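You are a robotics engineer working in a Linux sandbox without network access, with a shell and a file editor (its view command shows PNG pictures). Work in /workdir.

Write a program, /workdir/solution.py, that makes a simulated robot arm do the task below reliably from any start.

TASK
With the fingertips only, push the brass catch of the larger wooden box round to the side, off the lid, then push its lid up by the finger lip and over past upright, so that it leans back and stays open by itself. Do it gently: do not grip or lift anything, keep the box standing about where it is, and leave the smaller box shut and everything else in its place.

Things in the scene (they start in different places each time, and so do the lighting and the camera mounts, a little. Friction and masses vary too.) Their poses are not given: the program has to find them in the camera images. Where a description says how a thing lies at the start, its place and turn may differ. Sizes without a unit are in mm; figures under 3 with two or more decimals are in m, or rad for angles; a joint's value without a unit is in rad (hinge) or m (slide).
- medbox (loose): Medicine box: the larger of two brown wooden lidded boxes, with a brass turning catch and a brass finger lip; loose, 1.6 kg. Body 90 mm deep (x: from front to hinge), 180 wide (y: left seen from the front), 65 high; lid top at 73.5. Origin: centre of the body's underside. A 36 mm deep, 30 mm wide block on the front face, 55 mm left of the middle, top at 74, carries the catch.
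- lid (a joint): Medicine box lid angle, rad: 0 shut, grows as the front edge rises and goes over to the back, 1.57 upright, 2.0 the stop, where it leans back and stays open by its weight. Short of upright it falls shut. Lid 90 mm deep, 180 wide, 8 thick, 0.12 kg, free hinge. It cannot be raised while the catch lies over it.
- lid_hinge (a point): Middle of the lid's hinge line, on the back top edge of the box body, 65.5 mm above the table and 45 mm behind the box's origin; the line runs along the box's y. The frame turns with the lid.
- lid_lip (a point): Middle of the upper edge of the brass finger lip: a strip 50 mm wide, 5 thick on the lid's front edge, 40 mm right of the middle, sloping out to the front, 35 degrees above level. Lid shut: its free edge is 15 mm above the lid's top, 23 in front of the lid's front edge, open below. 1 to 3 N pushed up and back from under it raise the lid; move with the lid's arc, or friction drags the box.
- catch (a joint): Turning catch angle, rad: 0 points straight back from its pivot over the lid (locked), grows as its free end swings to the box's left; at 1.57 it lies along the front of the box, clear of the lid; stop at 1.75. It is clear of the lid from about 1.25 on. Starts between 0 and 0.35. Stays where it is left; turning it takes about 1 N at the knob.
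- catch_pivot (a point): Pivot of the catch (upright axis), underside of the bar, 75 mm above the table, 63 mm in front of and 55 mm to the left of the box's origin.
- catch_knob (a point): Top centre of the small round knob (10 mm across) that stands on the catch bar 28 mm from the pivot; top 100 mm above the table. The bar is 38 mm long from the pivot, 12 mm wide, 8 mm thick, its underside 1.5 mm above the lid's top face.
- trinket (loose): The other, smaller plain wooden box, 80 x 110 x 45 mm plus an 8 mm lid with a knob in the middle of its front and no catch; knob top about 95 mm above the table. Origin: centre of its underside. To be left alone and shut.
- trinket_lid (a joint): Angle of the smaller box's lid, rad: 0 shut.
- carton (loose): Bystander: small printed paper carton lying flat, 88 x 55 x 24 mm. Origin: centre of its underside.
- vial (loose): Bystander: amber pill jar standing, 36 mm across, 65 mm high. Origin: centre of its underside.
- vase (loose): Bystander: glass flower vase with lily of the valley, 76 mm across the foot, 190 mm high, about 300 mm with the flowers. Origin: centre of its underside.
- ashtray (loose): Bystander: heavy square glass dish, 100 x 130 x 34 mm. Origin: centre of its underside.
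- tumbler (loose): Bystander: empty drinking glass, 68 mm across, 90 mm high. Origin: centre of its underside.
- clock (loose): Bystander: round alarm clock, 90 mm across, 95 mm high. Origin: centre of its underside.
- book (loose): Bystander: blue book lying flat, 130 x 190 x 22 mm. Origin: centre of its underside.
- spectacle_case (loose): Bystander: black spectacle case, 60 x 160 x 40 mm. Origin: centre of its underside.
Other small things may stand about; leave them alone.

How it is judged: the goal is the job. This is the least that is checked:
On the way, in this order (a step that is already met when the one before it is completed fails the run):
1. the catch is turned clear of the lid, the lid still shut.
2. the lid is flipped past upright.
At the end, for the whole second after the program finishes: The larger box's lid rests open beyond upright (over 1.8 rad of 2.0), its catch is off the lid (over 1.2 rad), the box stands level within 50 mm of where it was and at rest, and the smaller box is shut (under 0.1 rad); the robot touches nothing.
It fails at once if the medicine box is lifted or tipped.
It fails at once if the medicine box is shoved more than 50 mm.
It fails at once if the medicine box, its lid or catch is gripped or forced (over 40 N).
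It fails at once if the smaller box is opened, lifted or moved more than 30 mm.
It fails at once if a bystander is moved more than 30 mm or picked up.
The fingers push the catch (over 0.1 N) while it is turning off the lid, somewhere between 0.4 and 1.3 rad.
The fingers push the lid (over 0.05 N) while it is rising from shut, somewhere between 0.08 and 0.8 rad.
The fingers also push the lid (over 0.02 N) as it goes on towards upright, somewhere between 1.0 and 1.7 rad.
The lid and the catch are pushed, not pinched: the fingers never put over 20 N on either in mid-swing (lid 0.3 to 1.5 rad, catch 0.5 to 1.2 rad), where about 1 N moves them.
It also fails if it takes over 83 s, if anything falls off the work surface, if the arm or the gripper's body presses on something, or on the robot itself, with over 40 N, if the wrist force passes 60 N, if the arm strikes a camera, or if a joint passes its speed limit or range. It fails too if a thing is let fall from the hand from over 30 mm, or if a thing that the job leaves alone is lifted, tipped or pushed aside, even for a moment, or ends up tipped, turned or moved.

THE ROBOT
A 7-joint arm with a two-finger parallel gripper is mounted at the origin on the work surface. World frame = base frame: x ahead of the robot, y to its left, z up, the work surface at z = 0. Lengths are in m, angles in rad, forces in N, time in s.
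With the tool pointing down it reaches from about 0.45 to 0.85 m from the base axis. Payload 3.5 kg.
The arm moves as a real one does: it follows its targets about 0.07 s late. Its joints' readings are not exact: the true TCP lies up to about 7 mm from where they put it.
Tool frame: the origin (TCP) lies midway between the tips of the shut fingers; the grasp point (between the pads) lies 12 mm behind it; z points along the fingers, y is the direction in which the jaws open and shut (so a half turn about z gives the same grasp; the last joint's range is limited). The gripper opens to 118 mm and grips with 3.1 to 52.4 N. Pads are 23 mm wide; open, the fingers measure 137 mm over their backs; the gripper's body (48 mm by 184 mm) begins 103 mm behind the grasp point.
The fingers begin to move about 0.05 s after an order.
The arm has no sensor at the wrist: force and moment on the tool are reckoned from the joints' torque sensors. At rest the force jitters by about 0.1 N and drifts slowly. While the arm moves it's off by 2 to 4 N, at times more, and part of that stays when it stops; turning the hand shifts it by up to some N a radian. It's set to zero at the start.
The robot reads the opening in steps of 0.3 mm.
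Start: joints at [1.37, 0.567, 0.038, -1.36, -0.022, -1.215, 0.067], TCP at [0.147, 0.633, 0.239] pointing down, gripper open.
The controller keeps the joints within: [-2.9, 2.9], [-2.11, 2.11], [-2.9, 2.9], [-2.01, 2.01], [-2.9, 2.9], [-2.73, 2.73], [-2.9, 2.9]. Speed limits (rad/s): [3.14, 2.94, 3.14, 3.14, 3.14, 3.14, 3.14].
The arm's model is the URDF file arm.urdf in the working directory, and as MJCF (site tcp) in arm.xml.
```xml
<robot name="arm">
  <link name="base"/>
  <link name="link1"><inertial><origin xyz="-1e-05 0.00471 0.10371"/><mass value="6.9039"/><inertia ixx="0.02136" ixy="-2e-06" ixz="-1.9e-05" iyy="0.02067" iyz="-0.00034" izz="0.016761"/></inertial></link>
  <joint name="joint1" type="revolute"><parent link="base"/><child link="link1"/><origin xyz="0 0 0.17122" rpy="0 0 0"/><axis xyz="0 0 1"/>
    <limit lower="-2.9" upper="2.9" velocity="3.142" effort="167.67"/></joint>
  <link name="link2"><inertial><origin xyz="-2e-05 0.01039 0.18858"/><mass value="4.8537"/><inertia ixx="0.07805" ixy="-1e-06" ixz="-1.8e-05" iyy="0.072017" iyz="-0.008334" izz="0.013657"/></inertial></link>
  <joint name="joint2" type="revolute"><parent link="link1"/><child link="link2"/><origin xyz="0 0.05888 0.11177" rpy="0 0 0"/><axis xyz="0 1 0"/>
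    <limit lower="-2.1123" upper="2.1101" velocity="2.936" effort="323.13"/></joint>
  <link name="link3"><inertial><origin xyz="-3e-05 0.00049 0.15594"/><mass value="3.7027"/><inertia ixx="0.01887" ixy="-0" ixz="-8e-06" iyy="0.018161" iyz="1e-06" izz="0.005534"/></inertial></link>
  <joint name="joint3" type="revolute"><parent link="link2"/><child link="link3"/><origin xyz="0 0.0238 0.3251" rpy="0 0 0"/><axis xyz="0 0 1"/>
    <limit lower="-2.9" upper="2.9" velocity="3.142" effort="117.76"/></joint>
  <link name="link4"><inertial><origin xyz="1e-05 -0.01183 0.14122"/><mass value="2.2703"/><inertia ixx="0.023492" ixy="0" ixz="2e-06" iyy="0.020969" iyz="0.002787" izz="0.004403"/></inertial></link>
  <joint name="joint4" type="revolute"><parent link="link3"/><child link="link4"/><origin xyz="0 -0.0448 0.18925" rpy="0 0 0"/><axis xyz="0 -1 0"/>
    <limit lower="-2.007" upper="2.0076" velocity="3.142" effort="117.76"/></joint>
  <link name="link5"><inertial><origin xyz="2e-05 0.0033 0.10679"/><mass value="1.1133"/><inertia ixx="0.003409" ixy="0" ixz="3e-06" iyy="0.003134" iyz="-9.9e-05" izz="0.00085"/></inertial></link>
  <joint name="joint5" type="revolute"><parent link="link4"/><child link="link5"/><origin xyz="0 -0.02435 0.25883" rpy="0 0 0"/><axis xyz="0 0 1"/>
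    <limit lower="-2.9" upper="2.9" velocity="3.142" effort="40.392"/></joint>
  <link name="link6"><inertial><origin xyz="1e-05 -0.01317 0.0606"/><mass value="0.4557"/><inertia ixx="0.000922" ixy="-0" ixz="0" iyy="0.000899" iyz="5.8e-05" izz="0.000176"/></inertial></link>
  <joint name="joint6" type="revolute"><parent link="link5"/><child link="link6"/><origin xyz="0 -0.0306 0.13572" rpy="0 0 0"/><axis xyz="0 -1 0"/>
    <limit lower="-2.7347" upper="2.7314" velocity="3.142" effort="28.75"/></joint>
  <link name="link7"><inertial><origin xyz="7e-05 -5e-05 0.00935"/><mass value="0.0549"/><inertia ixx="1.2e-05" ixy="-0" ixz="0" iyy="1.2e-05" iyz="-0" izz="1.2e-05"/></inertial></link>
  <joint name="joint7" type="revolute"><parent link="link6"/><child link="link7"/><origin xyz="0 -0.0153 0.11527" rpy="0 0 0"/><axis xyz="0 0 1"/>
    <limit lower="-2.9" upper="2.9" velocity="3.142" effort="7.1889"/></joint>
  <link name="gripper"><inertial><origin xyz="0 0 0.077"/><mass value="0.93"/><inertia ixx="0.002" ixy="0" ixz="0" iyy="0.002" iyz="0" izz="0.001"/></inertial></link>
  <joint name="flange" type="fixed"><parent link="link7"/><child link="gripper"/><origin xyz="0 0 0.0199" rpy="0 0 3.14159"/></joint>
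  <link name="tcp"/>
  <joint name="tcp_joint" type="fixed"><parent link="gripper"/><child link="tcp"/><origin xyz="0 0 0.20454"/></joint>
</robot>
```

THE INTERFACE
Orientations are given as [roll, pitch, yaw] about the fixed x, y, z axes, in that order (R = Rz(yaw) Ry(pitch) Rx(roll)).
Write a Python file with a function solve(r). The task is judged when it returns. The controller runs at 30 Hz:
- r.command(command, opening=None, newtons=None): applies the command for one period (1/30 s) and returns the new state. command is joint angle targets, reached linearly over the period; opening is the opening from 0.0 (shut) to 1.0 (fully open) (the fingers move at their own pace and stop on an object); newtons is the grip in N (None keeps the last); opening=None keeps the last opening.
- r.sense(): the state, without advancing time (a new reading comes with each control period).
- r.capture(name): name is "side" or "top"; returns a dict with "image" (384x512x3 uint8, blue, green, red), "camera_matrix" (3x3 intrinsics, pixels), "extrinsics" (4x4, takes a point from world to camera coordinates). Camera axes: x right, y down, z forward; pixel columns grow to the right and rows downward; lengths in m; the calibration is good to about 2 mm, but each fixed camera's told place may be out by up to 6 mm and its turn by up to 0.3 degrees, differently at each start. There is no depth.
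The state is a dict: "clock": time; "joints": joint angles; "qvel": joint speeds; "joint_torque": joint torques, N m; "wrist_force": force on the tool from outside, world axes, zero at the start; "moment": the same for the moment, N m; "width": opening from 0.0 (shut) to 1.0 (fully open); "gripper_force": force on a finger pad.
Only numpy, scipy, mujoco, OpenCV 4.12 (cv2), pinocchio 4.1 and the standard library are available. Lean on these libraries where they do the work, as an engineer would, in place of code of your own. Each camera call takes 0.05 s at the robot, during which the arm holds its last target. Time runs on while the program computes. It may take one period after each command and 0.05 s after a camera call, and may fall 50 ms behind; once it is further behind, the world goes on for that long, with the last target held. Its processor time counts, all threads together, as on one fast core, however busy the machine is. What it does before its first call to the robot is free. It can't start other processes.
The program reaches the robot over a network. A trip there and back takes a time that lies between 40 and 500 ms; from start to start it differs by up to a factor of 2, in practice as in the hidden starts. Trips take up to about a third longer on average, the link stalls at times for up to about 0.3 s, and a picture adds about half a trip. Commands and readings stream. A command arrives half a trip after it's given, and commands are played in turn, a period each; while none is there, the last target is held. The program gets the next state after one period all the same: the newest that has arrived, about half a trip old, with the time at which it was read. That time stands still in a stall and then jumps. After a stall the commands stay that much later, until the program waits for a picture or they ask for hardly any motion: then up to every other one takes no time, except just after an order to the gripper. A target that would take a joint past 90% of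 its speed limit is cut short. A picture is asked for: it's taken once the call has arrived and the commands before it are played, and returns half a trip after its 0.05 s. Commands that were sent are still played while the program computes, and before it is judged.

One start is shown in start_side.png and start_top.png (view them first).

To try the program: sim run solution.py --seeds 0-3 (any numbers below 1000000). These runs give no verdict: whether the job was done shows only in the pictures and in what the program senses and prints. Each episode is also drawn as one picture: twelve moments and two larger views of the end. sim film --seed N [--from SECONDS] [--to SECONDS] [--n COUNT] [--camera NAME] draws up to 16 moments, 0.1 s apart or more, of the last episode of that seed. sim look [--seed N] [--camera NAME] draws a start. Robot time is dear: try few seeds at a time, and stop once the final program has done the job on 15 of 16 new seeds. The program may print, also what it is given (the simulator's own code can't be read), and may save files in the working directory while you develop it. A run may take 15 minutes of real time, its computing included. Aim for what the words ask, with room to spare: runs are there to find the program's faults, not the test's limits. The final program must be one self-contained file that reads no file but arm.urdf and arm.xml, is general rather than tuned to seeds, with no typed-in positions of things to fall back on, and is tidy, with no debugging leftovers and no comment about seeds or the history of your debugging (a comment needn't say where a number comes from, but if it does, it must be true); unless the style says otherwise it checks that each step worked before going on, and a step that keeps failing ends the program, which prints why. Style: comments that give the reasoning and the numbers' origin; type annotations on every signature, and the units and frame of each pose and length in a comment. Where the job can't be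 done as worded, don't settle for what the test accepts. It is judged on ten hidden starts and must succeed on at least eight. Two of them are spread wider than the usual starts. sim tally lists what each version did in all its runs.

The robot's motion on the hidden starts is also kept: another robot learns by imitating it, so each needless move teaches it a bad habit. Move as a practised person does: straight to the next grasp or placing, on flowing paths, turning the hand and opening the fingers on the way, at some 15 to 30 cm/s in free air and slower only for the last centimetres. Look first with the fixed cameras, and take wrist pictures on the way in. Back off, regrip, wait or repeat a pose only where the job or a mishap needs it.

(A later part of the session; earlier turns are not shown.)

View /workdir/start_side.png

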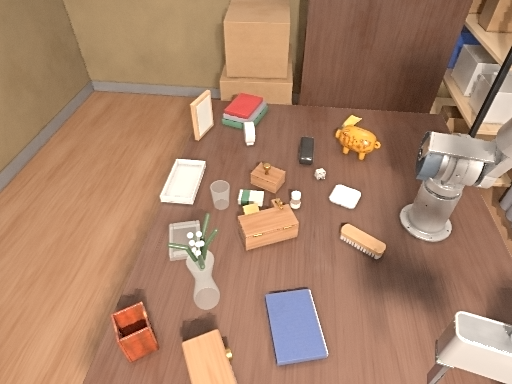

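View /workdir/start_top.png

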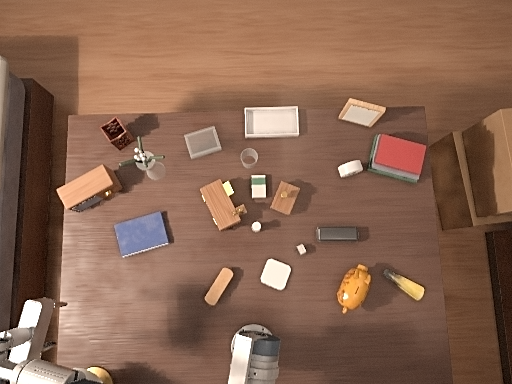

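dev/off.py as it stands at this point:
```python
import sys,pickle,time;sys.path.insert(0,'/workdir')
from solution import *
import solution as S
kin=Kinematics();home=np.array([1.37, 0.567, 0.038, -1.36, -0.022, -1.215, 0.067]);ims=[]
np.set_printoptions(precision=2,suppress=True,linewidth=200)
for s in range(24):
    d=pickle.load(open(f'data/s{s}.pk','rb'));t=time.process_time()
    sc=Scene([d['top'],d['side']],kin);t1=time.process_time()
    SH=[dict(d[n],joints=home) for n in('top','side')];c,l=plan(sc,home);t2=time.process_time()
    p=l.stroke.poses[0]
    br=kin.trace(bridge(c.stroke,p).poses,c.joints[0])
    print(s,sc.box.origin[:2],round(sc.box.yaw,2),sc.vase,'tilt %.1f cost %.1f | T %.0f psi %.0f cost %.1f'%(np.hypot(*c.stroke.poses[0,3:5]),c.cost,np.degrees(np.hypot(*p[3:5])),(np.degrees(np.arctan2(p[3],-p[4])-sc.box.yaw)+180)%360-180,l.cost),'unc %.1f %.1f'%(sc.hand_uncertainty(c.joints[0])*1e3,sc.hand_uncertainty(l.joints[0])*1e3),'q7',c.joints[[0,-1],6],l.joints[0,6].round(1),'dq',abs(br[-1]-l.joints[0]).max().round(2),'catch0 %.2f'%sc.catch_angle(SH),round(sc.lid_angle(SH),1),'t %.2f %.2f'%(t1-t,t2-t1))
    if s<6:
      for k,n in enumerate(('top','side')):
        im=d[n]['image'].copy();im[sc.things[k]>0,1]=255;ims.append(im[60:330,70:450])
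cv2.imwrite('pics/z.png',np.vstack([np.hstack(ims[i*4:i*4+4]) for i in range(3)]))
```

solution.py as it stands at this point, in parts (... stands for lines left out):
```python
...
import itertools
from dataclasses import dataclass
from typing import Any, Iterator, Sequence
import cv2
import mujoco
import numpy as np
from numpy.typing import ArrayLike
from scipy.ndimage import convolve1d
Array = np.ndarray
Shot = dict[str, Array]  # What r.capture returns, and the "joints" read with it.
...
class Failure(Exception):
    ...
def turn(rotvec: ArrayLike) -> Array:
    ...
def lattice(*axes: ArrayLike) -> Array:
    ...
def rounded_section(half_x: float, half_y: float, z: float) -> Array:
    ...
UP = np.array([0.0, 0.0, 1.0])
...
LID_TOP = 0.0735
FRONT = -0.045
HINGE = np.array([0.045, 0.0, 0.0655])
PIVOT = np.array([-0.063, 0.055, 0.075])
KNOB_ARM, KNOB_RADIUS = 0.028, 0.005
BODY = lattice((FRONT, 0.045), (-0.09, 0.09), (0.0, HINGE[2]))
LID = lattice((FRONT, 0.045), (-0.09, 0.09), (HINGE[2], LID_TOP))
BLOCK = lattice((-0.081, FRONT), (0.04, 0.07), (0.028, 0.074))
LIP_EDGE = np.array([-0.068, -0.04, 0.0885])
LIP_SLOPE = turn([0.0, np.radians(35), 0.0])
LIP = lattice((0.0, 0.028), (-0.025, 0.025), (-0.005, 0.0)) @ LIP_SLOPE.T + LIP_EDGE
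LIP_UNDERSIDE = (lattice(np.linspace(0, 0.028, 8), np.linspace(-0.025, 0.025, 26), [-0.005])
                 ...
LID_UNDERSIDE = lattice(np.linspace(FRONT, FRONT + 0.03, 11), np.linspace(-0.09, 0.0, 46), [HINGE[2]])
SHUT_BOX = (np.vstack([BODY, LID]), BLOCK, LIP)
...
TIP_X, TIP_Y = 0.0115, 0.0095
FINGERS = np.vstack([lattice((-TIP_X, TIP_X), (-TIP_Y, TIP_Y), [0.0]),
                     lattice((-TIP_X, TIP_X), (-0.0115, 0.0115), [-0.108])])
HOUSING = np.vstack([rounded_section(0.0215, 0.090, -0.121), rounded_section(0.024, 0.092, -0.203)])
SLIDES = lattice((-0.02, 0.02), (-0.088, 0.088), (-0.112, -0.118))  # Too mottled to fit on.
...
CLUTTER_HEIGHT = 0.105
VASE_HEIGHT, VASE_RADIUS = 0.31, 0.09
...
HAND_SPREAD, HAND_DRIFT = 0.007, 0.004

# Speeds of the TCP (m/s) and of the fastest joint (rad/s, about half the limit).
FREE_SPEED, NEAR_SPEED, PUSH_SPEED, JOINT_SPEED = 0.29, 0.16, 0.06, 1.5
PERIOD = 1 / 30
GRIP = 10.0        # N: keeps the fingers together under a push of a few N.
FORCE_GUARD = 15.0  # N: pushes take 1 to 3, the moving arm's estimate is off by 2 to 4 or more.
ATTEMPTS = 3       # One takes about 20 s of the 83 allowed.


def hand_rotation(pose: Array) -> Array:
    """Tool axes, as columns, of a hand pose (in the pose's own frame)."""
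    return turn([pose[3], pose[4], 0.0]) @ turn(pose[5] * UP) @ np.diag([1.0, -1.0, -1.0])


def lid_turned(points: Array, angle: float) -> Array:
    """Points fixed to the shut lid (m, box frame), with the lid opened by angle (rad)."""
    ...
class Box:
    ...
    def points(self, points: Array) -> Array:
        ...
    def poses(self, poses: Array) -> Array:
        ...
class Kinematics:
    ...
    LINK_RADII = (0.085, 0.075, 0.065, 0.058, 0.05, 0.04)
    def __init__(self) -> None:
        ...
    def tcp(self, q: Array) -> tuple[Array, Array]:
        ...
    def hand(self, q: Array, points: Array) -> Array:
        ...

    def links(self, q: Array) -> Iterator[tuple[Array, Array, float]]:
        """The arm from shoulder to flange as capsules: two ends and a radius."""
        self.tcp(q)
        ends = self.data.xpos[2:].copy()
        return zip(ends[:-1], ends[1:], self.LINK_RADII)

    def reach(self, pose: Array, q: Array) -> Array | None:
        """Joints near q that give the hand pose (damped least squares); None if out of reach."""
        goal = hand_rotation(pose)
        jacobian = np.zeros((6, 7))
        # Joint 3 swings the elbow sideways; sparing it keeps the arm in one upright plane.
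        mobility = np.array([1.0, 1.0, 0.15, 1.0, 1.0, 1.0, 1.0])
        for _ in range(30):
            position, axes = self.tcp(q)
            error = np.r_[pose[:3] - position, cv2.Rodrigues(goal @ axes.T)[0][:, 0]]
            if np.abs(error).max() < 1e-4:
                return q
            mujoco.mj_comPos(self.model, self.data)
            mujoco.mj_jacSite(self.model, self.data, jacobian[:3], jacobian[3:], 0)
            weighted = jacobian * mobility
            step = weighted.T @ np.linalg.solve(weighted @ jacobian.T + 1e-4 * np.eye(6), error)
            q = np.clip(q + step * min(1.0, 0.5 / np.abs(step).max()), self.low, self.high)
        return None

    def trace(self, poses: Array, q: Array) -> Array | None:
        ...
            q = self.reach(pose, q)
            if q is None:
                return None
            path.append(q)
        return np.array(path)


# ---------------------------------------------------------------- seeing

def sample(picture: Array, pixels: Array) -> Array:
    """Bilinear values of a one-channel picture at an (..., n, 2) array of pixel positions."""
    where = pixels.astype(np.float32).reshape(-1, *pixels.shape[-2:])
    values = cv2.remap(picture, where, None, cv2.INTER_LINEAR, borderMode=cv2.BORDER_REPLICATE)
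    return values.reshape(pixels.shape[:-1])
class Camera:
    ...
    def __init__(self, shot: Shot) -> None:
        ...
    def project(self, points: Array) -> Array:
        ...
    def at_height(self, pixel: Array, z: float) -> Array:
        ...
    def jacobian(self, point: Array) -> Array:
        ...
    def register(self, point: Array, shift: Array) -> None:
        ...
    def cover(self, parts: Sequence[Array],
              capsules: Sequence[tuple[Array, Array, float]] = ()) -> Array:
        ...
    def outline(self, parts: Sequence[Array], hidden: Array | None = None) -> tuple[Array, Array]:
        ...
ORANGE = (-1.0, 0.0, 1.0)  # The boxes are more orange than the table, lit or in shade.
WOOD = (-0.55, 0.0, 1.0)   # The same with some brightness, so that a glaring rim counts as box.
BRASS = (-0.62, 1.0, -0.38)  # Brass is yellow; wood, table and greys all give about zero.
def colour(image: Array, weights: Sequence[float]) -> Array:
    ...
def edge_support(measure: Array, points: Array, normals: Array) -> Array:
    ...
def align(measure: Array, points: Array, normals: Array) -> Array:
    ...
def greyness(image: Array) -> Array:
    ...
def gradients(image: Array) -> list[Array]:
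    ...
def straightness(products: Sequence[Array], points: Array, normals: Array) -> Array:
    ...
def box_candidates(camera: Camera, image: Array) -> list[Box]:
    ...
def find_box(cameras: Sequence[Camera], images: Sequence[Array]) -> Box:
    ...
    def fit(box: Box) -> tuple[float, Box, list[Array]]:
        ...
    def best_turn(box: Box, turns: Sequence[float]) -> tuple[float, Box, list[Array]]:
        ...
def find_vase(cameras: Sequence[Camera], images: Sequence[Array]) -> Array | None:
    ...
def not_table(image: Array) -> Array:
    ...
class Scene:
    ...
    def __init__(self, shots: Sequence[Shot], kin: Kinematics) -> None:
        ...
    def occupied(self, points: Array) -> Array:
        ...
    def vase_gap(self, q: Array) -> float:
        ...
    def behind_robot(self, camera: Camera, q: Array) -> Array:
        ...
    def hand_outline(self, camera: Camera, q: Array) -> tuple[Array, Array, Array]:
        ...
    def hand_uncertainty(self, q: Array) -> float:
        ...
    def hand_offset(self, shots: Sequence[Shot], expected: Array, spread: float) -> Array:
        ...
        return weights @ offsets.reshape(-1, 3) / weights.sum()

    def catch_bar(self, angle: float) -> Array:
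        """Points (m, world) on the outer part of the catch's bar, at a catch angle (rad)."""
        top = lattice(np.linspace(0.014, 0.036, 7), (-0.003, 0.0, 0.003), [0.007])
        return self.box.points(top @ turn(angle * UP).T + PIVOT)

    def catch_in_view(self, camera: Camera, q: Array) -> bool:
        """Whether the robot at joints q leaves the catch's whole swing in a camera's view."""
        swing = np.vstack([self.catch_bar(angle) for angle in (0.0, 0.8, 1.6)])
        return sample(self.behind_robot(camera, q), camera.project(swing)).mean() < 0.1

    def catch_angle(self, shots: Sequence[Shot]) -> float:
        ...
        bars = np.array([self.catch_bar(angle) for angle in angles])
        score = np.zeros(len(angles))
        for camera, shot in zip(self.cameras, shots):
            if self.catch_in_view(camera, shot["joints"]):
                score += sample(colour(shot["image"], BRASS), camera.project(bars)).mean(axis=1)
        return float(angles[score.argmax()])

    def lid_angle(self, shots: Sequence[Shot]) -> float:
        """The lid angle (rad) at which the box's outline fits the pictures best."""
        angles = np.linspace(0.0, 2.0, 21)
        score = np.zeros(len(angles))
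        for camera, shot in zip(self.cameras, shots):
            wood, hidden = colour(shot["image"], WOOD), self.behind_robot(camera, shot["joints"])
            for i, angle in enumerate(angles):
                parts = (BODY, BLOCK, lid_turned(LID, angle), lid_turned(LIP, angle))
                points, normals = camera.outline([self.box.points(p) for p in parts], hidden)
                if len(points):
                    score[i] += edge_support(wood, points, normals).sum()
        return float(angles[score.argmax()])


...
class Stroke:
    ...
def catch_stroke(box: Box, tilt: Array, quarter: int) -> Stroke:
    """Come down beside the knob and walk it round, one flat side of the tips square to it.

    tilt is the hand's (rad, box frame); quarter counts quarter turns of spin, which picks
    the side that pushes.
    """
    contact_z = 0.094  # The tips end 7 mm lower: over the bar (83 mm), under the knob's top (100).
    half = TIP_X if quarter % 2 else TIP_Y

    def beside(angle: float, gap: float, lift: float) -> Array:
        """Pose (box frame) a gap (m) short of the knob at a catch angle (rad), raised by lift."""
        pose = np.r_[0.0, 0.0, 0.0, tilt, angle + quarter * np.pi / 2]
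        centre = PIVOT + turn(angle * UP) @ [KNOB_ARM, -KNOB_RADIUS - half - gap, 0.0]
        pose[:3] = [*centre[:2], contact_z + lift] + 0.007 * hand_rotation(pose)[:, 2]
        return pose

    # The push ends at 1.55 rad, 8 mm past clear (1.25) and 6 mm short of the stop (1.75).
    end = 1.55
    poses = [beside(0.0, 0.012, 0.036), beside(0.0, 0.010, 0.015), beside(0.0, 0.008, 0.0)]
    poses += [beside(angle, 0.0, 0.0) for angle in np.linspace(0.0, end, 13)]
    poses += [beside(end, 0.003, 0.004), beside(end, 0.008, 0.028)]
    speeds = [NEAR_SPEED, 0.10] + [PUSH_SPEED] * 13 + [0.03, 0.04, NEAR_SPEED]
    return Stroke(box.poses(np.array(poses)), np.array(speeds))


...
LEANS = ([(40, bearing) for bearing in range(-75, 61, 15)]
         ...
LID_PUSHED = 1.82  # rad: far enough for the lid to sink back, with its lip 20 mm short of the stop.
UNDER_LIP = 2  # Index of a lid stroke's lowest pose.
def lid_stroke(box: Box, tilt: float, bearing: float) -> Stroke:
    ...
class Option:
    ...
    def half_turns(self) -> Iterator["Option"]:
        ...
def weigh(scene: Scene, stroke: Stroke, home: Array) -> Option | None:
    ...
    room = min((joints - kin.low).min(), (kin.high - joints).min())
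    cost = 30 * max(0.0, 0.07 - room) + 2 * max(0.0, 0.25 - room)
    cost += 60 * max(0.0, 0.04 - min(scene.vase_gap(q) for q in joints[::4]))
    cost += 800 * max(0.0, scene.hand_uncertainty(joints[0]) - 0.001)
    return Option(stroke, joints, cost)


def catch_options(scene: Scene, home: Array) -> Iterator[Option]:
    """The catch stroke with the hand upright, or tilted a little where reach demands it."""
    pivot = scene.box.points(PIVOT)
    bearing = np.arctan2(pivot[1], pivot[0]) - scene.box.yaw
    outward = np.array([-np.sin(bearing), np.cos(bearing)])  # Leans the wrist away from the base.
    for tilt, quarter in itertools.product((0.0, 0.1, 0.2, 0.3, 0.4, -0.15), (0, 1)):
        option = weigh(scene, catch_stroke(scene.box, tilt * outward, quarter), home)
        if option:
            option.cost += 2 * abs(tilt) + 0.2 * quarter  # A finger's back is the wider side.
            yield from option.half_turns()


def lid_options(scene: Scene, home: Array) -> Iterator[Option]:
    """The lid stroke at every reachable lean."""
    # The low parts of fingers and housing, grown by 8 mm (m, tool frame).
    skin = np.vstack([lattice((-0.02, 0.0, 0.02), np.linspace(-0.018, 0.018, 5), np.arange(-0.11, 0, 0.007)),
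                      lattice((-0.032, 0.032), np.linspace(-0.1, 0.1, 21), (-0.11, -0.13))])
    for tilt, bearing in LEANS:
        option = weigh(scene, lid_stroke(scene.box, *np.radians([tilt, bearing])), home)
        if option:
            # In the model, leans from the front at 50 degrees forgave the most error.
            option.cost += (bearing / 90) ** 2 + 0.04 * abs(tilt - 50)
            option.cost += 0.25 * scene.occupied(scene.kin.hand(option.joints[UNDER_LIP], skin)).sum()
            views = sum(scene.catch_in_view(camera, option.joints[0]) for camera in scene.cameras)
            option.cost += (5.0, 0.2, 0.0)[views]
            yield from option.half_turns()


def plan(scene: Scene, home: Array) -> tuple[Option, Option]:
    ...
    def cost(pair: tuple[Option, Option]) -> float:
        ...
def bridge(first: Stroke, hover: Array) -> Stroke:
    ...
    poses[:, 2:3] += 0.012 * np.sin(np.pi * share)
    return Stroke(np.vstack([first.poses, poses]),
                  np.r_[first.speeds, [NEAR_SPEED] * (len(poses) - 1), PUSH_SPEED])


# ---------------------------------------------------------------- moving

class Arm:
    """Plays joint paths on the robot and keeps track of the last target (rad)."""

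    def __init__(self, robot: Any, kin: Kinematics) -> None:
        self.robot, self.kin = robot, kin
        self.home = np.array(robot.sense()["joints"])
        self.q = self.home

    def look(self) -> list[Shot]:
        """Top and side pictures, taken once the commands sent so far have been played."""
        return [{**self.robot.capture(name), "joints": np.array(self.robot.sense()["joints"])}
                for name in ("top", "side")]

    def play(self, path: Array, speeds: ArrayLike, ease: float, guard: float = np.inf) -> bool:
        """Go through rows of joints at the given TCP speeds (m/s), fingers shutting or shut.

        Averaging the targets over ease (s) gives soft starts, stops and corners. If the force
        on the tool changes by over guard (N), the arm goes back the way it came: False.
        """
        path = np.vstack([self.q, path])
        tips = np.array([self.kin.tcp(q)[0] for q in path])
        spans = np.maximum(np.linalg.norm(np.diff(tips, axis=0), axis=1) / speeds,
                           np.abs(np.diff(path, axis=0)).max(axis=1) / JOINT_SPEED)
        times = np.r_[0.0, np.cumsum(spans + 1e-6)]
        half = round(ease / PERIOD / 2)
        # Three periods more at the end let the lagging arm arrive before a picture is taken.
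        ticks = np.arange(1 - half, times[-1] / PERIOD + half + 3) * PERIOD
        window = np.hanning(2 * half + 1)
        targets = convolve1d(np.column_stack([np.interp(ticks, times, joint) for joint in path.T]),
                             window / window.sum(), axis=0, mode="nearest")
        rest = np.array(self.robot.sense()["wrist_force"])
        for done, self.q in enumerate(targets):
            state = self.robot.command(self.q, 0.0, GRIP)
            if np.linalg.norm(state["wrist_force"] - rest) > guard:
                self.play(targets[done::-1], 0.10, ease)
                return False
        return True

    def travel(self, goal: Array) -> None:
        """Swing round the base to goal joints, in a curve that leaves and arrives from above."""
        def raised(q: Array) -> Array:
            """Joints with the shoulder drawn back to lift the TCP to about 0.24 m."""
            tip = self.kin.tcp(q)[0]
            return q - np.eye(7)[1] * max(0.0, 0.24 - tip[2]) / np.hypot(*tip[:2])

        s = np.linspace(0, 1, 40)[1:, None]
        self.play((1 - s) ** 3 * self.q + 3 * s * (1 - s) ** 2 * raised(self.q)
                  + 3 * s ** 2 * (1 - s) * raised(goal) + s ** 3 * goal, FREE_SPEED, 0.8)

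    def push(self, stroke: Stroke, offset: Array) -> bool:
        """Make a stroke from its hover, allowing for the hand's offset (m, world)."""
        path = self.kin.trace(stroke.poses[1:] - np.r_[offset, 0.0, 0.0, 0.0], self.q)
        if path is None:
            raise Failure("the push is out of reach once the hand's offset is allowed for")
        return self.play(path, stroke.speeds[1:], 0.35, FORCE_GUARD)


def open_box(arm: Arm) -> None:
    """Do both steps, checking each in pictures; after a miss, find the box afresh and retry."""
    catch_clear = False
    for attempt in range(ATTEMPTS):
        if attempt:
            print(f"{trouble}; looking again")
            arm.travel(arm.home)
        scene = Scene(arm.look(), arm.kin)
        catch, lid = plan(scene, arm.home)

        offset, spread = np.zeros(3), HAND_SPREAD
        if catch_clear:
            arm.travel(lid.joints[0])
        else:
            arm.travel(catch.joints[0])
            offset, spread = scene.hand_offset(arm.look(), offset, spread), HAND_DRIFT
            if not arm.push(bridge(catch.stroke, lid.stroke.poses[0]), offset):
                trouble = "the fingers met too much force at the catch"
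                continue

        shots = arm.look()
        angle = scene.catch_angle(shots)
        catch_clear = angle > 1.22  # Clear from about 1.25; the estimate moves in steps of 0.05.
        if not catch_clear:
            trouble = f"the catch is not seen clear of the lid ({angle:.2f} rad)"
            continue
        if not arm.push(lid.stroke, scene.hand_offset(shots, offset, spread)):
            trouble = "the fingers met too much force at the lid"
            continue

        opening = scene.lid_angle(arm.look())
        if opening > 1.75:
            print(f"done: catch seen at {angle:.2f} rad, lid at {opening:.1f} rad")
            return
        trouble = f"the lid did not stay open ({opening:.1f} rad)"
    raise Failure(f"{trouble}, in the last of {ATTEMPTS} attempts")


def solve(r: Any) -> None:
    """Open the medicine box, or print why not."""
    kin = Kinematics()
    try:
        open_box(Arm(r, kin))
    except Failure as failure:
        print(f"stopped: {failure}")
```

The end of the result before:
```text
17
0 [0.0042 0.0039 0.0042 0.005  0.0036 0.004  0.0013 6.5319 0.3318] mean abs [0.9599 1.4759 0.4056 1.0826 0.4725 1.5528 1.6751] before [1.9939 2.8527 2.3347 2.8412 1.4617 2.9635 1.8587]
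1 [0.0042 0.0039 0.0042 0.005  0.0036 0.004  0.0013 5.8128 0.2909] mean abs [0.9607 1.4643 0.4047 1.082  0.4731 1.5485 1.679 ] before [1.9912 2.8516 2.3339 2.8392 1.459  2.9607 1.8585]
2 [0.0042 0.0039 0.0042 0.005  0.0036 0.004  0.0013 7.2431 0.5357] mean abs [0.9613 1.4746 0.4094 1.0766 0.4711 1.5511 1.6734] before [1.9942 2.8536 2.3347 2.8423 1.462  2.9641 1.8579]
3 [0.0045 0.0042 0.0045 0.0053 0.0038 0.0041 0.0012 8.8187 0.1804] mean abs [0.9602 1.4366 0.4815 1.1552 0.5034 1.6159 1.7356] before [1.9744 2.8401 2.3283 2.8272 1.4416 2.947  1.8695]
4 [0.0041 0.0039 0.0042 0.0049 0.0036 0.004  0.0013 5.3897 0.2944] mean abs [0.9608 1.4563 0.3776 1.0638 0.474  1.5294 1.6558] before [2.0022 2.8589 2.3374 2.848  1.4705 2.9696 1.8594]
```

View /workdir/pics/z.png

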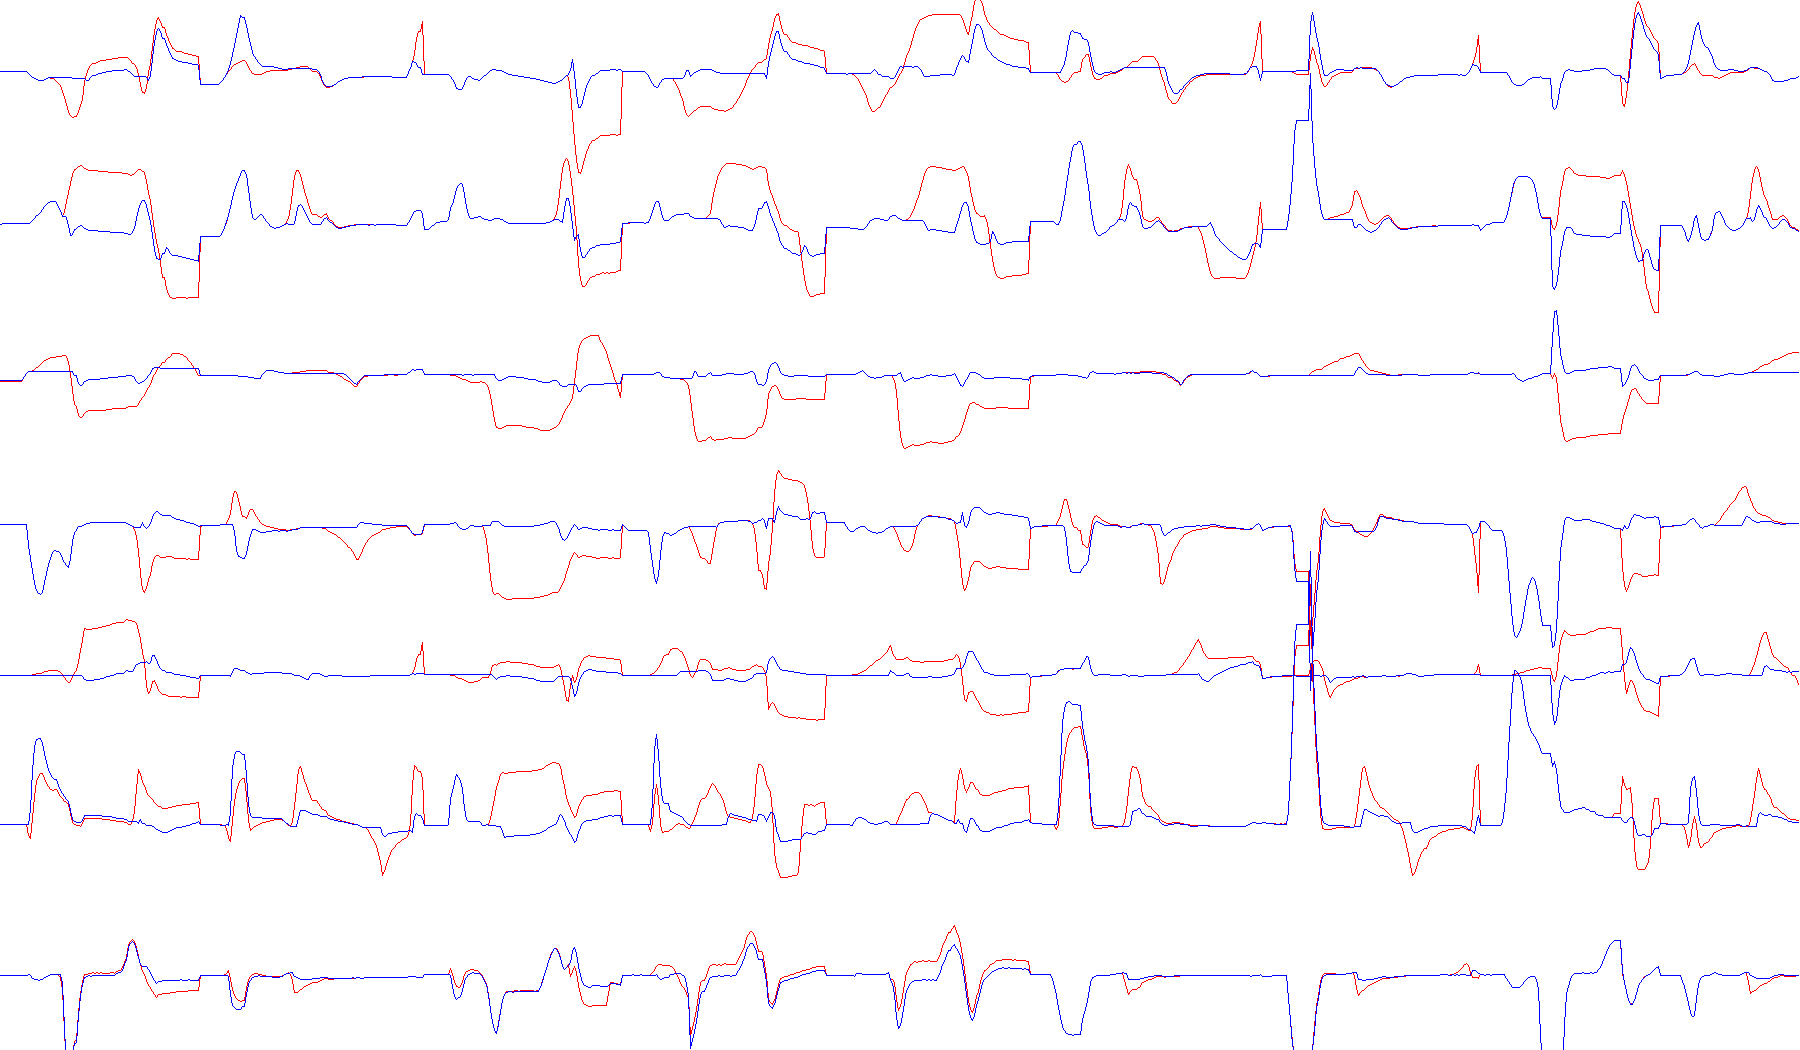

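```bash
cd /workdir; python3 - <<'E'
s=open('solution.py').read()
def rep(a,b):
    global s
    assert a in s,a
    s=s.replace(a,b)
def between(a,b,new):
    global s
    i=s.index(a);j=s.index(b,i);s=s[:i]+new+s[j:]
between("    def reach(self","# ---------------------------------------------------------------- seeing",'''    def reach(self, pose: Array, q: Array, slack: float) -> Array | None:
        """Joints near q for a hand pose, by damped least squares; None if it is out of reach.

        At a joint's limit the hand's attitude may give way by slack (rad); its place may not.
        """
        goal = hand_rotation(pose)
        jacobian = np.zeros((6, 7))
        priority = np.array([1.0, 1.0, 1.0, 0.03, 0.03, 0.03])
        # Sparing joint 3 keeps the elbow in one upright plane; joint 7 does all the spinning.
        mobility = np.array([1.0, 1.0, 0.15, 1.0, 1.0, 1.0, 30.0])
        for _ in range(25):
            position, axes = self.tcp(q)
            error = np.r_[pose[:3] - position, cv2.Rodrigues(goal @ axes.T)[0][:, 0]]
            mujoco.mj_comPos(self.model, self.data)
            mujoco.mj_jacSite(self.model, self.data, jacobian[:3], jacobian[3:], 0)
            rows, free = jacobian * priority[:, None], mobility
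            for _ in range(2):  # Again without any joint that would go on past its limit.
                step = (rows * free).T @ np.linalg.solve((rows * free) @ rows.T + 1e-6 * np.eye(6),
                                                         priority * error)
                blocked = ((q <= self.low) & (step < 0)) | ((q >= self.high) & (step > 0))
                if not blocked.any():
                    break
                free = free * ~blocked
            if np.abs(step).max() < 2e-4:
                break
            q = np.clip(q + step * min(1.0, 0.5 / np.abs(step).max()), self.low, self.high)
        return q if np.abs(error[:3]).max() < 5e-4 and np.abs(error[3:]).max() < slack else None

    def trace(self, poses: Array, q: Array, slack: float = 0.005) -> Array | None:
        """Joints for each of a run of hand poses, starting near q; None if one is out of reach."""
        path = []
        for pose in poses:
            q = self.reach(pose, q, slack)
            if q is None:
                return None
            path.append(q)
        return np.array(path)


''')
rep("contact_z = 0.094  # The tips end 7 mm lower: over the bar (83 mm), under the knob's top (100).","contact_z = 0.096  # The tips end 5 mm lower: midway from the bar (83 mm) to the knob's top (100).")
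rep("+ 0.007 * hand_rotation(pose)[:, 2]","+ 0.005 * hand_rotation(pose)[:, 2]")
rep("beside(0.0, 0.012, 0.036)","beside(0.0, 0.012, 0.032)");rep("beside(end, 0.008, 0.028)","beside(end, 0.008, 0.025)")
between("def catch_options(","def lid_options(",'''def catch_options(scene: Scene, home: Array) -> Iterator[Option]:
    """The catch stroke with the hand upright, or tilted a little for reach, view or the vase."""
    pivot = scene.box.points(PIVOT)
    to_box = turn((np.arctan2(pivot[1], pivot[0]) - scene.box.yaw) * UP)[:2, :2]
    # Tilts (rad) about the line from the base to the catch, and away from the base.
    tilts = [(0.0, outward) for outward in (-0.15, 0.0, 0.1, 0.2, 0.3, 0.4)]
    tilts += itertools.product((-0.25, 0.25), (0.0, 0.2))
    for tilt, quarter in itertools.product(tilts, (0, 1)):
        option = weigh(scene, catch_stroke(scene.box, to_box @ tilt, quarter), home)
        if option:
            # Tilt uses up height on the short knob; a finger's back is the tips' wider side.
            option.cost += np.hypot(*tilt) + 6 * np.hypot(*tilt) ** 2 + 0.2 * quarter
            yield from option.half_turns()


''')
between("    def catch_in_view(","    def lid_angle(",'''    def catch_hidden(self, camera: Camera, q: Array) -> float:
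        """The share of the catch's swing that the robot at joints q hides from a camera."""
        swing = np.vstack([self.catch_bar(angle) for angle in (0.0, 0.8, 1.6)])
        return float(sample(self.behind_robot(camera, q), camera.project(swing)).mean())

    def catch_angle(self, shots: Sequence[Shot]) -> float:
        """The catch angle (rad, good to about 0.2) at which the bar covers the most brass."""
        angles = np.arange(0.0, 1.8, 0.05)
        bars = np.array([self.catch_bar(angle) for angle in angles])
        hidden = [self.catch_hidden(camera, shot["joints"]) for camera, shot in zip(self.cameras, shots)]
        score = sum(sample(colour(shot["image"], BRASS), camera.project(bars)).mean(axis=1)
                    for camera, shot, share in zip(self.cameras, shots, hidden)
                    if share <= min(hidden) + 0.1)
        return float(angles[score.argmax()])

''')
rep("views = sum(scene.catch_in_view(camera, option.joints[0]) for camera in scene.cameras)","views = sum(scene.catch_hidden(camera, option.joints[0]) < 0.1 for camera in scene.cameras)")
between("class Arm:","def solve(",'''class Arm:
    """Plays joint paths on the robot and keeps track of the last target (rad)."""

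    def __init__(self, robot: Any, kin: Kinematics) -> None:
        self.robot, self.kin = robot, kin
        self.home = np.array(robot.sense()["joints"])
        self.q = self.home
        self.friction = np.zeros(7)  # rad of servo error that each joint's friction is worth

    def look(self) -> list[Shot]:
        """Top and side pictures, taken once the commands sent so far have been played."""
        return [{**self.robot.capture(name), "joints": np.array(self.robot.sense()["joints"])}
                for name in ("top", "side")]

    def leads(self, targets: Array) -> Iterator[Array]:
        """What to add (rad) to each target in turn to make up for joint friction.

        Fitted to logged moves: friction holds joints 1 to 6 back by 0.004 rad, so a reversal
        costs twice that, or 4 mm at the tips. The servo works the error off at 5.5 /s, but
        only while no joint turns faster than about 0.3 rad/s.
        """
        worked_off = self.friction
        for step in np.diff(targets, axis=0, prepend=[self.q]):
            self.friction = np.clip(self.friction + 3 * step, -0.004, 0.004) * (np.arange(7) < 6)
            rate = 5.5 / (1 + (np.abs(step).max() / PERIOD / 0.3) ** 4)
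            worked_off = worked_off + rate * PERIOD * (self.friction - worked_off)
            yield self.friction - worked_off

    def play(self, path: Array, speeds: ArrayLike, ease: float, guard: float = np.inf) -> bool:
        """Go through rows of joints at the given TCP speeds (m/s), fingers shutting or shut.

        Averaging the targets over ease (s) gives soft starts, stops and corners. If the force
        on the tool changes by over guard (N), the arm goes back the way it came: False.
        """
        path = np.vstack([self.q, path])
        tips = np.array([self.kin.tcp(q)[0] for q in path])
        spans = np.maximum(np.linalg.norm(np.diff(tips, axis=0), axis=1) / speeds,
                           np.abs(np.diff(path, axis=0)).max(axis=1) / JOINT_SPEED)
        times = np.r_[0.0, np.cumsum(spans + 1e-6)]
        half = round(ease / PERIOD / 2)
        # Three periods more at the end let the lagging arm arrive before a picture is taken.
        ticks = np.arange(1 - half, times[-1] / PERIOD + half + 3) * PERIOD
        window = np.hanning(2 * half + 1)
        targets = convolve1d(np.column_stack([np.interp(ticks, times, joint) for joint in path.T]),
                             window / window.sum(), axis=0, mode="nearest")
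        rest = np.array(self.robot.sense()["wrist_force"])
        for done, lead in enumerate(self.leads(targets)):
            self.q = targets[done]
            fade = min(1.0, (len(targets) - 1 - done) / 5)  # The target that is held has no lead.
            state = self.robot.command(self.q + fade * lead, 0.0, GRIP)
            if np.linalg.norm(state["wrist_force"] - rest) > guard:
                self.play(targets[done::-1], 0.10, ease)
                return False
        return True

    def travel(self, goal: Array, scene: Scene) -> None:
        """Swing round the base to goal joints, in a curve that leaves and arrives from above."""
        def raised(q: Array, height: float) -> Array:
            """Joints with the shoulder drawn back to lift the TCP to about a height (m)."""
            tip = self.kin.tcp(q)[0]
            return q - np.eye(7)[1] * max(0.0, height - tip[2]) / np.hypot(*tip[:2])

        # The lowest curve that passes the vase by 30 mm, or about as widely as its ends do.
        wanted = min(0.03, scene.vase_gap(self.q) - 0.005, scene.vase_gap(goal) - 0.005)
        s = np.linspace(0, 1, 40)[1:, None]
        for height in (0.24, 0.30, 0.36, 0.44):
            path = ((1 - s) ** 3 * self.q + 3 * s * (1 - s) ** 2 * raised(self.q, height)
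                    + 3 * s ** 2 * (1 - s) * raised(goal, height) + s ** 3 * goal)
            if min(scene.vase_gap(q) for q in path[::2]) >= wanted:
                break
        self.play(path, FREE_SPEED, 0.8)

    def push(self, stroke: Stroke, offset: Array) -> bool:
        """Make a stroke from its hover, allowing for the hand's offset (m, world)."""
        path = self.kin.trace(stroke.poses[1:] - np.r_[offset, 0.0, 0.0, 0.0], self.q, slack=0.1)
        if path is None:
            raise Failure("the push is out of reach once the hand's offset is allowed for")
        return self.play(path, stroke.speeds[1:], 0.35, FORCE_GUARD)


def open_box(arm: Arm) -> None:
    """Do both steps, checking each in pictures, and try again after a miss."""
    scene = Scene(arm.look(), arm.kin)
    catch, lid = plan(scene, arm.home)
    catch_angle = lid_angle = 0.0  # rad, as last seen
    trouble = ""
    for attempt in range(ATTEMPTS):
        if attempt:
            print(f"{trouble}; trying again")
            if lid_angle > 1.0:  # Stuck near upright: push on 8 mm further.
                lid.stroke.poses[-2:, :3] += turn(scene.box.yaw * UP) @ [0.008, 0.0, 0.0]
            else:  # The miss may have shifted the box: step out of the way and find it afresh.
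                arm.travel(arm.home, scene)
                scene = Scene(arm.look(), arm.kin)
                catch, lid = plan(scene, arm.home)

        offset, spread = np.zeros(3), HAND_SPREAD
        if catch_angle > CATCH_CLEAR:
            arm.travel(lid.joints[0], scene)
            shots = arm.look()
        else:
            arm.travel(catch.joints[0], scene)
            offset, spread = scene.hand_offset(arm.look(), offset, spread), HAND_DRIFT
            if not arm.push(bridge(catch.stroke, lid.stroke.poses[0]), offset):
                trouble = "the fingers met too much force at the catch"
                continue
            shots = arm.look()
            catch_angle = scene.catch_angle(shots)
            if catch_angle <= CATCH_CLEAR:
                trouble = f"the catch is not seen clear of the lid ({catch_angle:.2f} rad)"
                continue

        if not arm.push(lid.stroke, scene.hand_offset(shots, offset, spread)):
            trouble = "the fingers met too much force at the lid"
            continue
        lid_angle = scene.lid_angle(arm.look())
        if lid_angle > LID_OPEN:
            print(f"done: catch seen at {catch_angle:.2f} rad, lid at {lid_angle:.1f} rad")
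            return
        trouble = f"the lid is not leaning back open ({lid_angle:.1f} rad)"
    raise Failure(f"{trouble}, in the last of {ATTEMPTS} attempts")


''')
rep("ATTEMPTS = 3       # One takes about 20 s of the 83 allowed.\n","""ATTEMPTS = 3       # One takes about 20 s of the 83 allowed.
# What counts as done in the pictures (rad): the catch from 1.25 on, the lid from 1.9 on.
CATCH_CLEAR, LID_OPEN = 1.22, 1.85
""")
open('solution.py','w').write(s)
E
cat > dev/cov.py <<'E'
import sys,pickle,time;sys.path.insert(0,'/workdir')
from solution import *
from multiprocessing import Pool
kin=Kinematics();home=np.array([1.37, 0.567, 0.038, -1.36, -0.022, -1.215, 0.067])
d=pickle.load(open('data/s3.pk','rb'));sc=Scene([d['top'],d['side']],kin);sc.things=[t*0 for t in sc.things]
class R:
    def __init__(s): s.q=[]
    def sense(s): return dict(joints=home,wrist_force=np.zeros(3))
    def command(s,q,*a): s.q.append(q);return s.sense()
def one(i):
    g=np.random.default_rng(i)
    while 1:
        o=np.array([g.uniform(.44,.72),g.uniform(-.36,.36),0]);sc.vase=np.array([g.uniform(.62,.71),g.uniform(.35,.45)])
        if np.linalg.norm(o[:2]-sc.vase)>.15:break
    sc.box=Box(o,g.uniform(0,6.28));tag='r %.2f y %.2f relyaw %.0f dv %.2f'%(np.hypot(*o[:2]),o[1],(np.degrees(sc.box.yaw-np.arctan2(o[1],o[0]))+180)%360-180,np.linalg.norm(o[:2]-sc.vase))
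    try:
        c,l=plan(sc,home);r=R();a=Arm(r,kin);off=g.normal(0,.005,3)
        a.travel(c.joints[0],sc);n1=len(r.q);a.push(bridge(c.stroke,l.stroke.poses[0]),off);n2=len(r.q);a.push(l.stroke,off)
    except Failure as f: return tag+' FAIL '+str(f)+' c%d l%d'%(len(list(catch_options(sc,home))),len(list(lid_options(sc,home))))
    Q=np.array(r.q);gap=[sc.vase_gap(q) for q in Q[::3]];k=np.argmin(gap)*3
    low=min(kin.hand(q,FINGERS)[:,2].min() for q in Q[:n1]);v=np.abs(np.diff(Q,axis=0)).max()*30
    lowb=min(kin.hand(q,FINGERS)[:,2].min() for q in Q[n2-30:n2])+off[2]
    bad=min(gap)<0 or abs(Q[:,6]).max()>2.87 or v>2 or low<.11 or lowb<.1
    return tag+' gap %.3f seg %d q7 %.2f v %.1f low %.3f %.3f'%(min(gap),int(k>n1)+int(k>n2),abs(Q[:,6]).max(),v,low,lowb) if bad else None
with Pool(4) as p: o=p.map(one,range(400))
o=sorted(x for x in o if x);print(len(o));print('\n'.join(o))
E
python3 dev/off.py | cut -c1-200; python3 dev/cov.py
```

```text
0 [0.52 0.17] 1.48 [0.67 0.39] tilt 0.2 cost 1.7 | T 50 psi 30 cost 0.4 unc 2.1 1.3 q7 [-1.14 -2.67] -2.4 dq 0.01 catch0 0.30 0.0 t 0.45 0.22
1 [ 0.55 -0.23] 3.46 [0.63 0.42] tilt 0.0 cost 1.5 | T 50 psi 15 cost 0.4 unc 2.7 1.5 q7 [ 0.93 -0.68] -0.5 dq 0.0 catch0 0.00 0.0 t 0.36 0.22
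2 [0.56 0.3 ] 0.44 [0.67 0.39] tilt 0.1 cost 2.8 | T 50 psi 75 cost 2.4 unc 2.1 1.6 q7 [ 0.17 -1.26] -2.4 dq 0.01 catch0 0.25 0.0 t 0.37 0.20
3 [ 0.56 -0.26] 1.18 [0.64 0.38] tilt 0.1 cost 1.5 | T 40 psi -30 cost 0.8 unc 2.3 1.4 q7 [-0.05 -1.61] -2.1 dq 0.01 catch0 0.10 0.0 t 0.34 0.21
4 [0.57 0.15] 4.97 [0.65 0.41] tilt 0.0 cost 1.1 | T 50 psi 0 cost 2.6 unc 2.2 1.4 q7 [ 0.13 -1.42] -0.6 dq 0.0 catch0 0.15 0.0 t 0.37 0.22
5 [ 0.57 -0.24] 7.54 [0.7  0.38] tilt 0.1 cost 1.5 | T 50 psi -30 cost 0.6 unc 2.4 1.6 q7 [-0.08 -1.65] -2.2 dq 0.0 catch0 0.30 0.0 t 0.36 0.21
6 [0.52 0.25] 3.78 [0.67 0.42] tilt 0.0 cost 0.6 | T 50 psi 90 cost 4.8 unc 1.8 1.0 q7 [-0.15 -1.79] -0.7 dq 0.01 catch0 0.00 0.0 t 0.37 0.22
7 [ 0.54 -0.22] 3.8 [0.64 0.42] tilt 0.0 cost 0.8 | T 50 psi -15 cost 0.3 unc 1.8 1.3 q7 [ 0.63 -0.96] -0.4 dq 0.0 catch0 0.25 0.0 t 0.35 0.22
8 [0.63 0.15] 0.93 [0.66 0.41] tilt 0.0 cost 0.9 | T 40 psi 45 cost 1.2 unc 2.0 1.7 q7 [-0.62 -2.1 ] -2.2 dq 0.0 catch0 0.15 0.0 t 0.36 0.19
9 [ 0.49 -0.3 ] 4.25 [0.7  0.38] tilt 0.0 cost 1.3 | T 50 psi -30 cost 0.8 unc 2.3 1.6 q7 [ 0.06 -1.48] -0.5 dq 0.0 catch0 0.10 0.0 t 0.35 0.21
10 [0.62 0.24] 0.31 [0.63 0.42] tilt 0.2 cost 3.1 | T 50 psi 75 cost 1.4 unc 1.9 1.8 q7 [-0.11 -1.58] -2.3 dq 0.01 catch0 0.35 0.0 t 0.36 0.20
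11 [0.6  0.08] 2.79 [0.64 0.38] tilt 0.0 cost 1.0 | T 40 psi -45 cost 1.5 unc 2.3 1.4 q7 [ 0.48 -1.15] -2.2 dq 0.02 catch0 0.05 0.0 t 0.36 0.18
12 [ 0.49 -0.09] 6.15 [0.66 0.37] tilt 0.2 cost 1.8 | T 50 psi 90 cost 1.9 unc 2.2 2.0 q7 [ 0.08 -1.38] -2.6 dq 0.03 catch0 0.30 0.0 t 0.34 0.18
13 [ 0.61 -0.24] 0.07 [0.69 0.45] tilt 0.0 cost 1.5 | T 40 psi 30 cost 1.0 unc 2.9 1.5 q7 [-0.36 -1.82] -2.1 dq 0.01 catch0 0.40 0.0 t 0.35 0.20
14 [ 0.53 -0.27] 1.89 [0.67 0.41] tilt 0.2 cost 1.4 | T 50 psi -15 cost 1.0 unc 2.0 2.2 q7 [ 0.46 -1.19] -2.3 dq 0.02 catch0 0.15 0.0 t 0.35 0.19
15 [0.62 0.17] 1.78 [0.68 0.42] tilt 0.1 cost 1.3 | T 50 psi 15 cost 0.4 unc 2.2 1.4 q7 [ 0.07 -1.48] -2.2 dq 0.01 catch0 0.35 0.0 t 0.35 0.21
16 [ 0.54 -0.18] 3.98 [0.63 0.37] tilt 0.0 cost 0.8 | T 50 psi -15 cost 0.6 unc 1.8 1.4 q7 [ 0.52 -1.06] -0.4 dq 0.0 catch0 0.25 0.0 t 0.37 0.24
17 [0.58 0.19] 6.22 [0.64 0.38] tilt 0.2 cost 2.5 | T 50 psi 90 cost 2.0 unc 1.7 1.8 q7 [ 0.21 -1.25] -2.5 dq 0.01 catch0 0.15 0.0 t 0.37 0.21
18 [ 0.54 -0.12] 5.02 [0.69 0.43] tilt 0.0 cost 1.4 | T 40 psi -60 cost 2.1 unc 2.6 1.9 q7 [ 1.19 -0.31] -0.4 dq 0.01 catch0 0.05 0.0 t 0.37 0.20
19 [ 0.64 -0.18] 5.95 [0.67 0.35] tilt 0.1 cost 0.9 | T 50 psi 60 cost 1.0 unc 1.9 1.4 q7 [ 0.18 -1.29] -2.3 dq 0.01 catch0 0.55 0.0 t 0.36 0.22
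20 [ 0.51 -0.2 ] 3.6 [0.68 0.35] tilt 0.1 cost 1.3 | T 50 psi -15 cost 0.3 unc 2.2 1.3 q7 [ 0.83 -0.77] -0.2 dq 0.01 catch0 0.20 0.0 t 0.39 0.25
21 [0.63 0.16] 2.24 [0.69 0.4 ] tilt 0.0 cost 1.0 | T 50 psi -15 cost 0.4 unc 2.0 1.5 q7 [-0.42 -2.01] -2.2 dq 0.02 catch0 0.30 0.0 t 0.37 0.20
22 [ 0.56 -0.08] 3.14 [0.65 0.42] tilt 0.0 cost 1.2 | T 50 psi 45 cost 0.8 unc 2.5 1.5 q7 [-0.11 -1.74] -0.5 dq 0.0 catch0 0.15 0.0 t 0.38 0.24
23 [0.6  0.14] 5.27 [0.69 0.38] tilt 0.2 cost 1.8 | T 50 psi -15 cost 1.8 unc 2.1 1.5 q7 [-0.47 -1.96] -0.6 dq 0.01 catch0 0.10 0.0 t 0.37 0.21
53
r 0.50 y -0.06 relyaw -60 dv 0.48 gap 0.049 seg 0 q7 1.22 v 1.5 low 0.120 0.098
r 0.52 y 0.05 relyaw -29 dv 0.40 gap 0.059 seg 2 q7 0.81 v 1.5 low 0.120 0.098
r 0.54 y 0.27 relyaw -137 dv 0.22 gap -0.046 seg 1 q7 1.00 v 1.5 low 0.119 0.111
r 0.56 y 0.26 relyaw 173 dv 0.23 gap -0.012 seg 1 q7 1.51 v 1.5 low 0.123 0.112
r 0.59 y 0.13 relyaw -124 dv 0.24 gap -0.030 seg 2 q7 2.26 v 1.5 low 0.123 0.113
r 0.59 y 0.20 relyaw -151 dv 0.20 gap -0.041 seg 1 q7 2.05 v 1.5 low 0.123 0.110
r 0.59 y 0.27 relyaw -100 dv 0.19 gap -0.051 seg 1 q7 1.53 v 1.5 low 0.120 0.112
r 0.59 y 0.27 relyaw -83 dv 0.15 gap -0.051 seg 1 q7 1.92 v 1.5 low 0.120 0.112
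r 0.60 y 0.21 relyaw -106 dv 0.20 gap -0.042 seg 1 q7 1.43 v 1.5 low 0.120 0.112
r 0.60 y 0.27 relyaw -131 dv 0.15 gap -0.055 seg 1 q7 0.82 v 1.5 low 0.121 0.111
r 0.60 y 0.27 relyaw 172 dv 0.17 gap -0.062 seg 1 q7 1.77 v 1.5 low 0.121 0.112
r 0.60 y 0.30 relyaw -89 dv 0.19 gap -0.002 seg 1 q7 1.69 v 1.5 low 0.121 0.112
r 0.61 y 0.25 relyaw -80 dv 0.22 gap -0.001 seg 1 q7 1.53 v 1.5 low 0.121 0.112
r 0.63 y 0.19 relyaw 176 dv 0.18 gap -0.005 seg 0 q7 1.68 v 1.5 low 0.122 0.112
r 0.63 y 0.21 relyaw -68 dv 0.25 gap -0.006 seg 1 q7 2.01 v 1.5 low 0.120 0.112
r 0.63 y 0.22 relyaw -17 dv 0.17 gap -0.015 seg 1 q7 2.51 v 1.5 low 0.120 0.112
r 0.64 y 0.10 relyaw -134 dv 0.26 gap -0.060 seg 2 q7 0.85 v 1.5 low 0.123 0.113
r 0.64 y 0.15 relyaw -154 dv 0.30 gap -0.035 seg 1 q7 2.01 v 1.5 low 0.123 0.112
r 0.64 y 0.18 relyaw -127 dv 0.22 gap -0.008 seg 1 q7 2.27 v 1.5 low 0.120 0.112
r 0.64 y 0.25 relyaw -167 dv 0.17 gap -0.063 seg 1 q7 1.80 v 1.5 low 0.121 0.112
r 0.64 y 0.33 relyaw -113 dv 0.17 gap -0.031 seg 1 q7 2.35 v 1.5 low 0.119 0.112
r 0.66 y 0.08 relyaw -140 dv 0.28 gap -0.082 seg 2 q7 0.94 v 1.5 low 0.122 0.114
r 0.66 y 0.14 relyaw -124 dv 0.22 gap -0.008 seg 1 q7 2.25 v 1.5 low 0.121 0.111
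r 0.66 y 0.33 relyaw 173 dv 0.15 gap -0.081 seg 1 q7 1.48 v 1.5 low 0.121 0.112
r 0.67 y -0.02 relyaw -144 dv 0.42 gap -0.017 seg 2 q7 1.00 v 1.5 low 0.122 0.115
r 0.67 y 0.18 relyaw -28 dv 0.18 gap -0.030 seg 1 q7 2.49 v 1.5 low 0.120 0.111
r 0.68 y 0.19 relyaw -137 dv 0.18 gap -0.081 seg 1 q7 0.82 v 1.5 low 0.119 0.112
r 0.69 y 0.01 relyaw -158 dv 0.40 gap -0.027 seg 2 q7 1.24 v 1.5 low 0.123 0.113
r 0.69 y 0.21 relyaw -141 dv 0.22 gap -0.026 seg 1 q7 2.19 v 1.5 low 0.123 0.110
r 0.69 y 0.25 relyaw -40 dv 0.20 gap -0.010 seg 1 q7 1.05 v 1.5 low 0.119 0.109
r 0.70 y -0.16 relyaw -178 dv 0.57 gap 0.058 seg 0 q7 2.22 v 1.5 low 0.122 0.100
r 0.70 y 0.01 relyaw -142 dv 0.35 gap -0.055 seg 2 q7 0.98 v 1.5 low 0.122 0.115
r 0.70 y 0.02 relyaw -99 dv 0.33 gap -0.020 seg 2 q7 1.30 v 1.5 low 0.123 0.114
r 0.70 y 0.15 relyaw -88 dv 0.27 gap -0.008 seg 1 q7 1.53 v 1.5 low 0.123 0.107
r 0.70 y 0.22 relyaw 1 dv 0.16 gap -0.017 seg 1 q7 2.48 v 1.5 low 0.121 0.111
r 0.70 y 0.23 relyaw -97 dv 0.18 gap -0.075 seg 1 q7 1.80 v 1.5 low 0.121 0.112
r 0.71 y 0.01 relyaw -145 dv 0.40 gap -0.035 seg 2 q7 1.04 v 1.5 low 0.123 0.115
r 0.71 y 0.14 relyaw -179 dv 0.22 gap 0.003 seg 0 q7 2.20 v 1.5 low 0.122 0.099
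r 0.71 y 0.23 relyaw 18 dv 0.19 gap -0.008 seg 0 q7 2.38 v 1.5 low 0.120 0.111
r 0.71 y 0.29 relyaw 58 dv 0.16 gap -0.011 seg 2 q7 2.51 v 1.5 low 0.123 0.112
r 0.72 y 0.03 relyaw -116 dv 0.39 gap -0.031 seg 2 q7 1.03 v 1.5 low 0.122 0.115
r 0.72 y 0.03 relyaw -124 dv 0.37 gap -0.055 seg 2 q7 0.90 v 1.5 low 0.123 0.115
r 0.72 y 0.17 relyaw -132 dv 0.25 gap -0.087 seg 2 q7 2.35 v 1.5 low 0.123 0.111
r 0.73 y 0.17 relyaw -101 dv 0.20 gap -0.063 seg 1 q7 1.47 v 1.5 low 0.120 0.114
r 0.73 y 0.19 relyaw -70 dv 0.25 gap -0.026 seg 1 q7 1.93 v 1.5 low 0.120 0.111
r 0.73 y 0.19 relyaw 148 dv 0.17 gap -0.004 seg 0 q7 2.09 v 1.5 low 0.120 0.103
r 0.73 y 0.21 relyaw -58 dv 0.16 gap -0.034 seg 0 q7 2.37 v 1.5 low 0.120 0.082
r 0.74 y 0.16 relyaw -71 dv 0.26 gap -0.024 seg 1 q7 1.72 v 1.5 low 0.123 0.111
r 0.74 y 0.20 relyaw -108 dv 0.21 gap -0.085 seg 1 q7 1.99 v 1.5 low 0.122 0.111
r 0.74 y 0.21 relyaw -164 dv 0.20 gap -0.088 seg 2 q7 1.85 v 1.5 low 0.123 0.112
r 0.74 y 0.24 relyaw -29 dv 0.19 gap -0.019 seg 1 q7 2.48 v 1.5 low 0.120 0.110
r 0.74 y 0.24 relyaw 22 dv 0.15 gap -0.016 seg 1 q7 2.28 v 1.5 low 0.120 0.110
r 0.75 y 0.20 relyaw -97 dv 0.21 gap -0.055 seg 1 q7 1.54 v 1.5 low 0.120 0.113
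```

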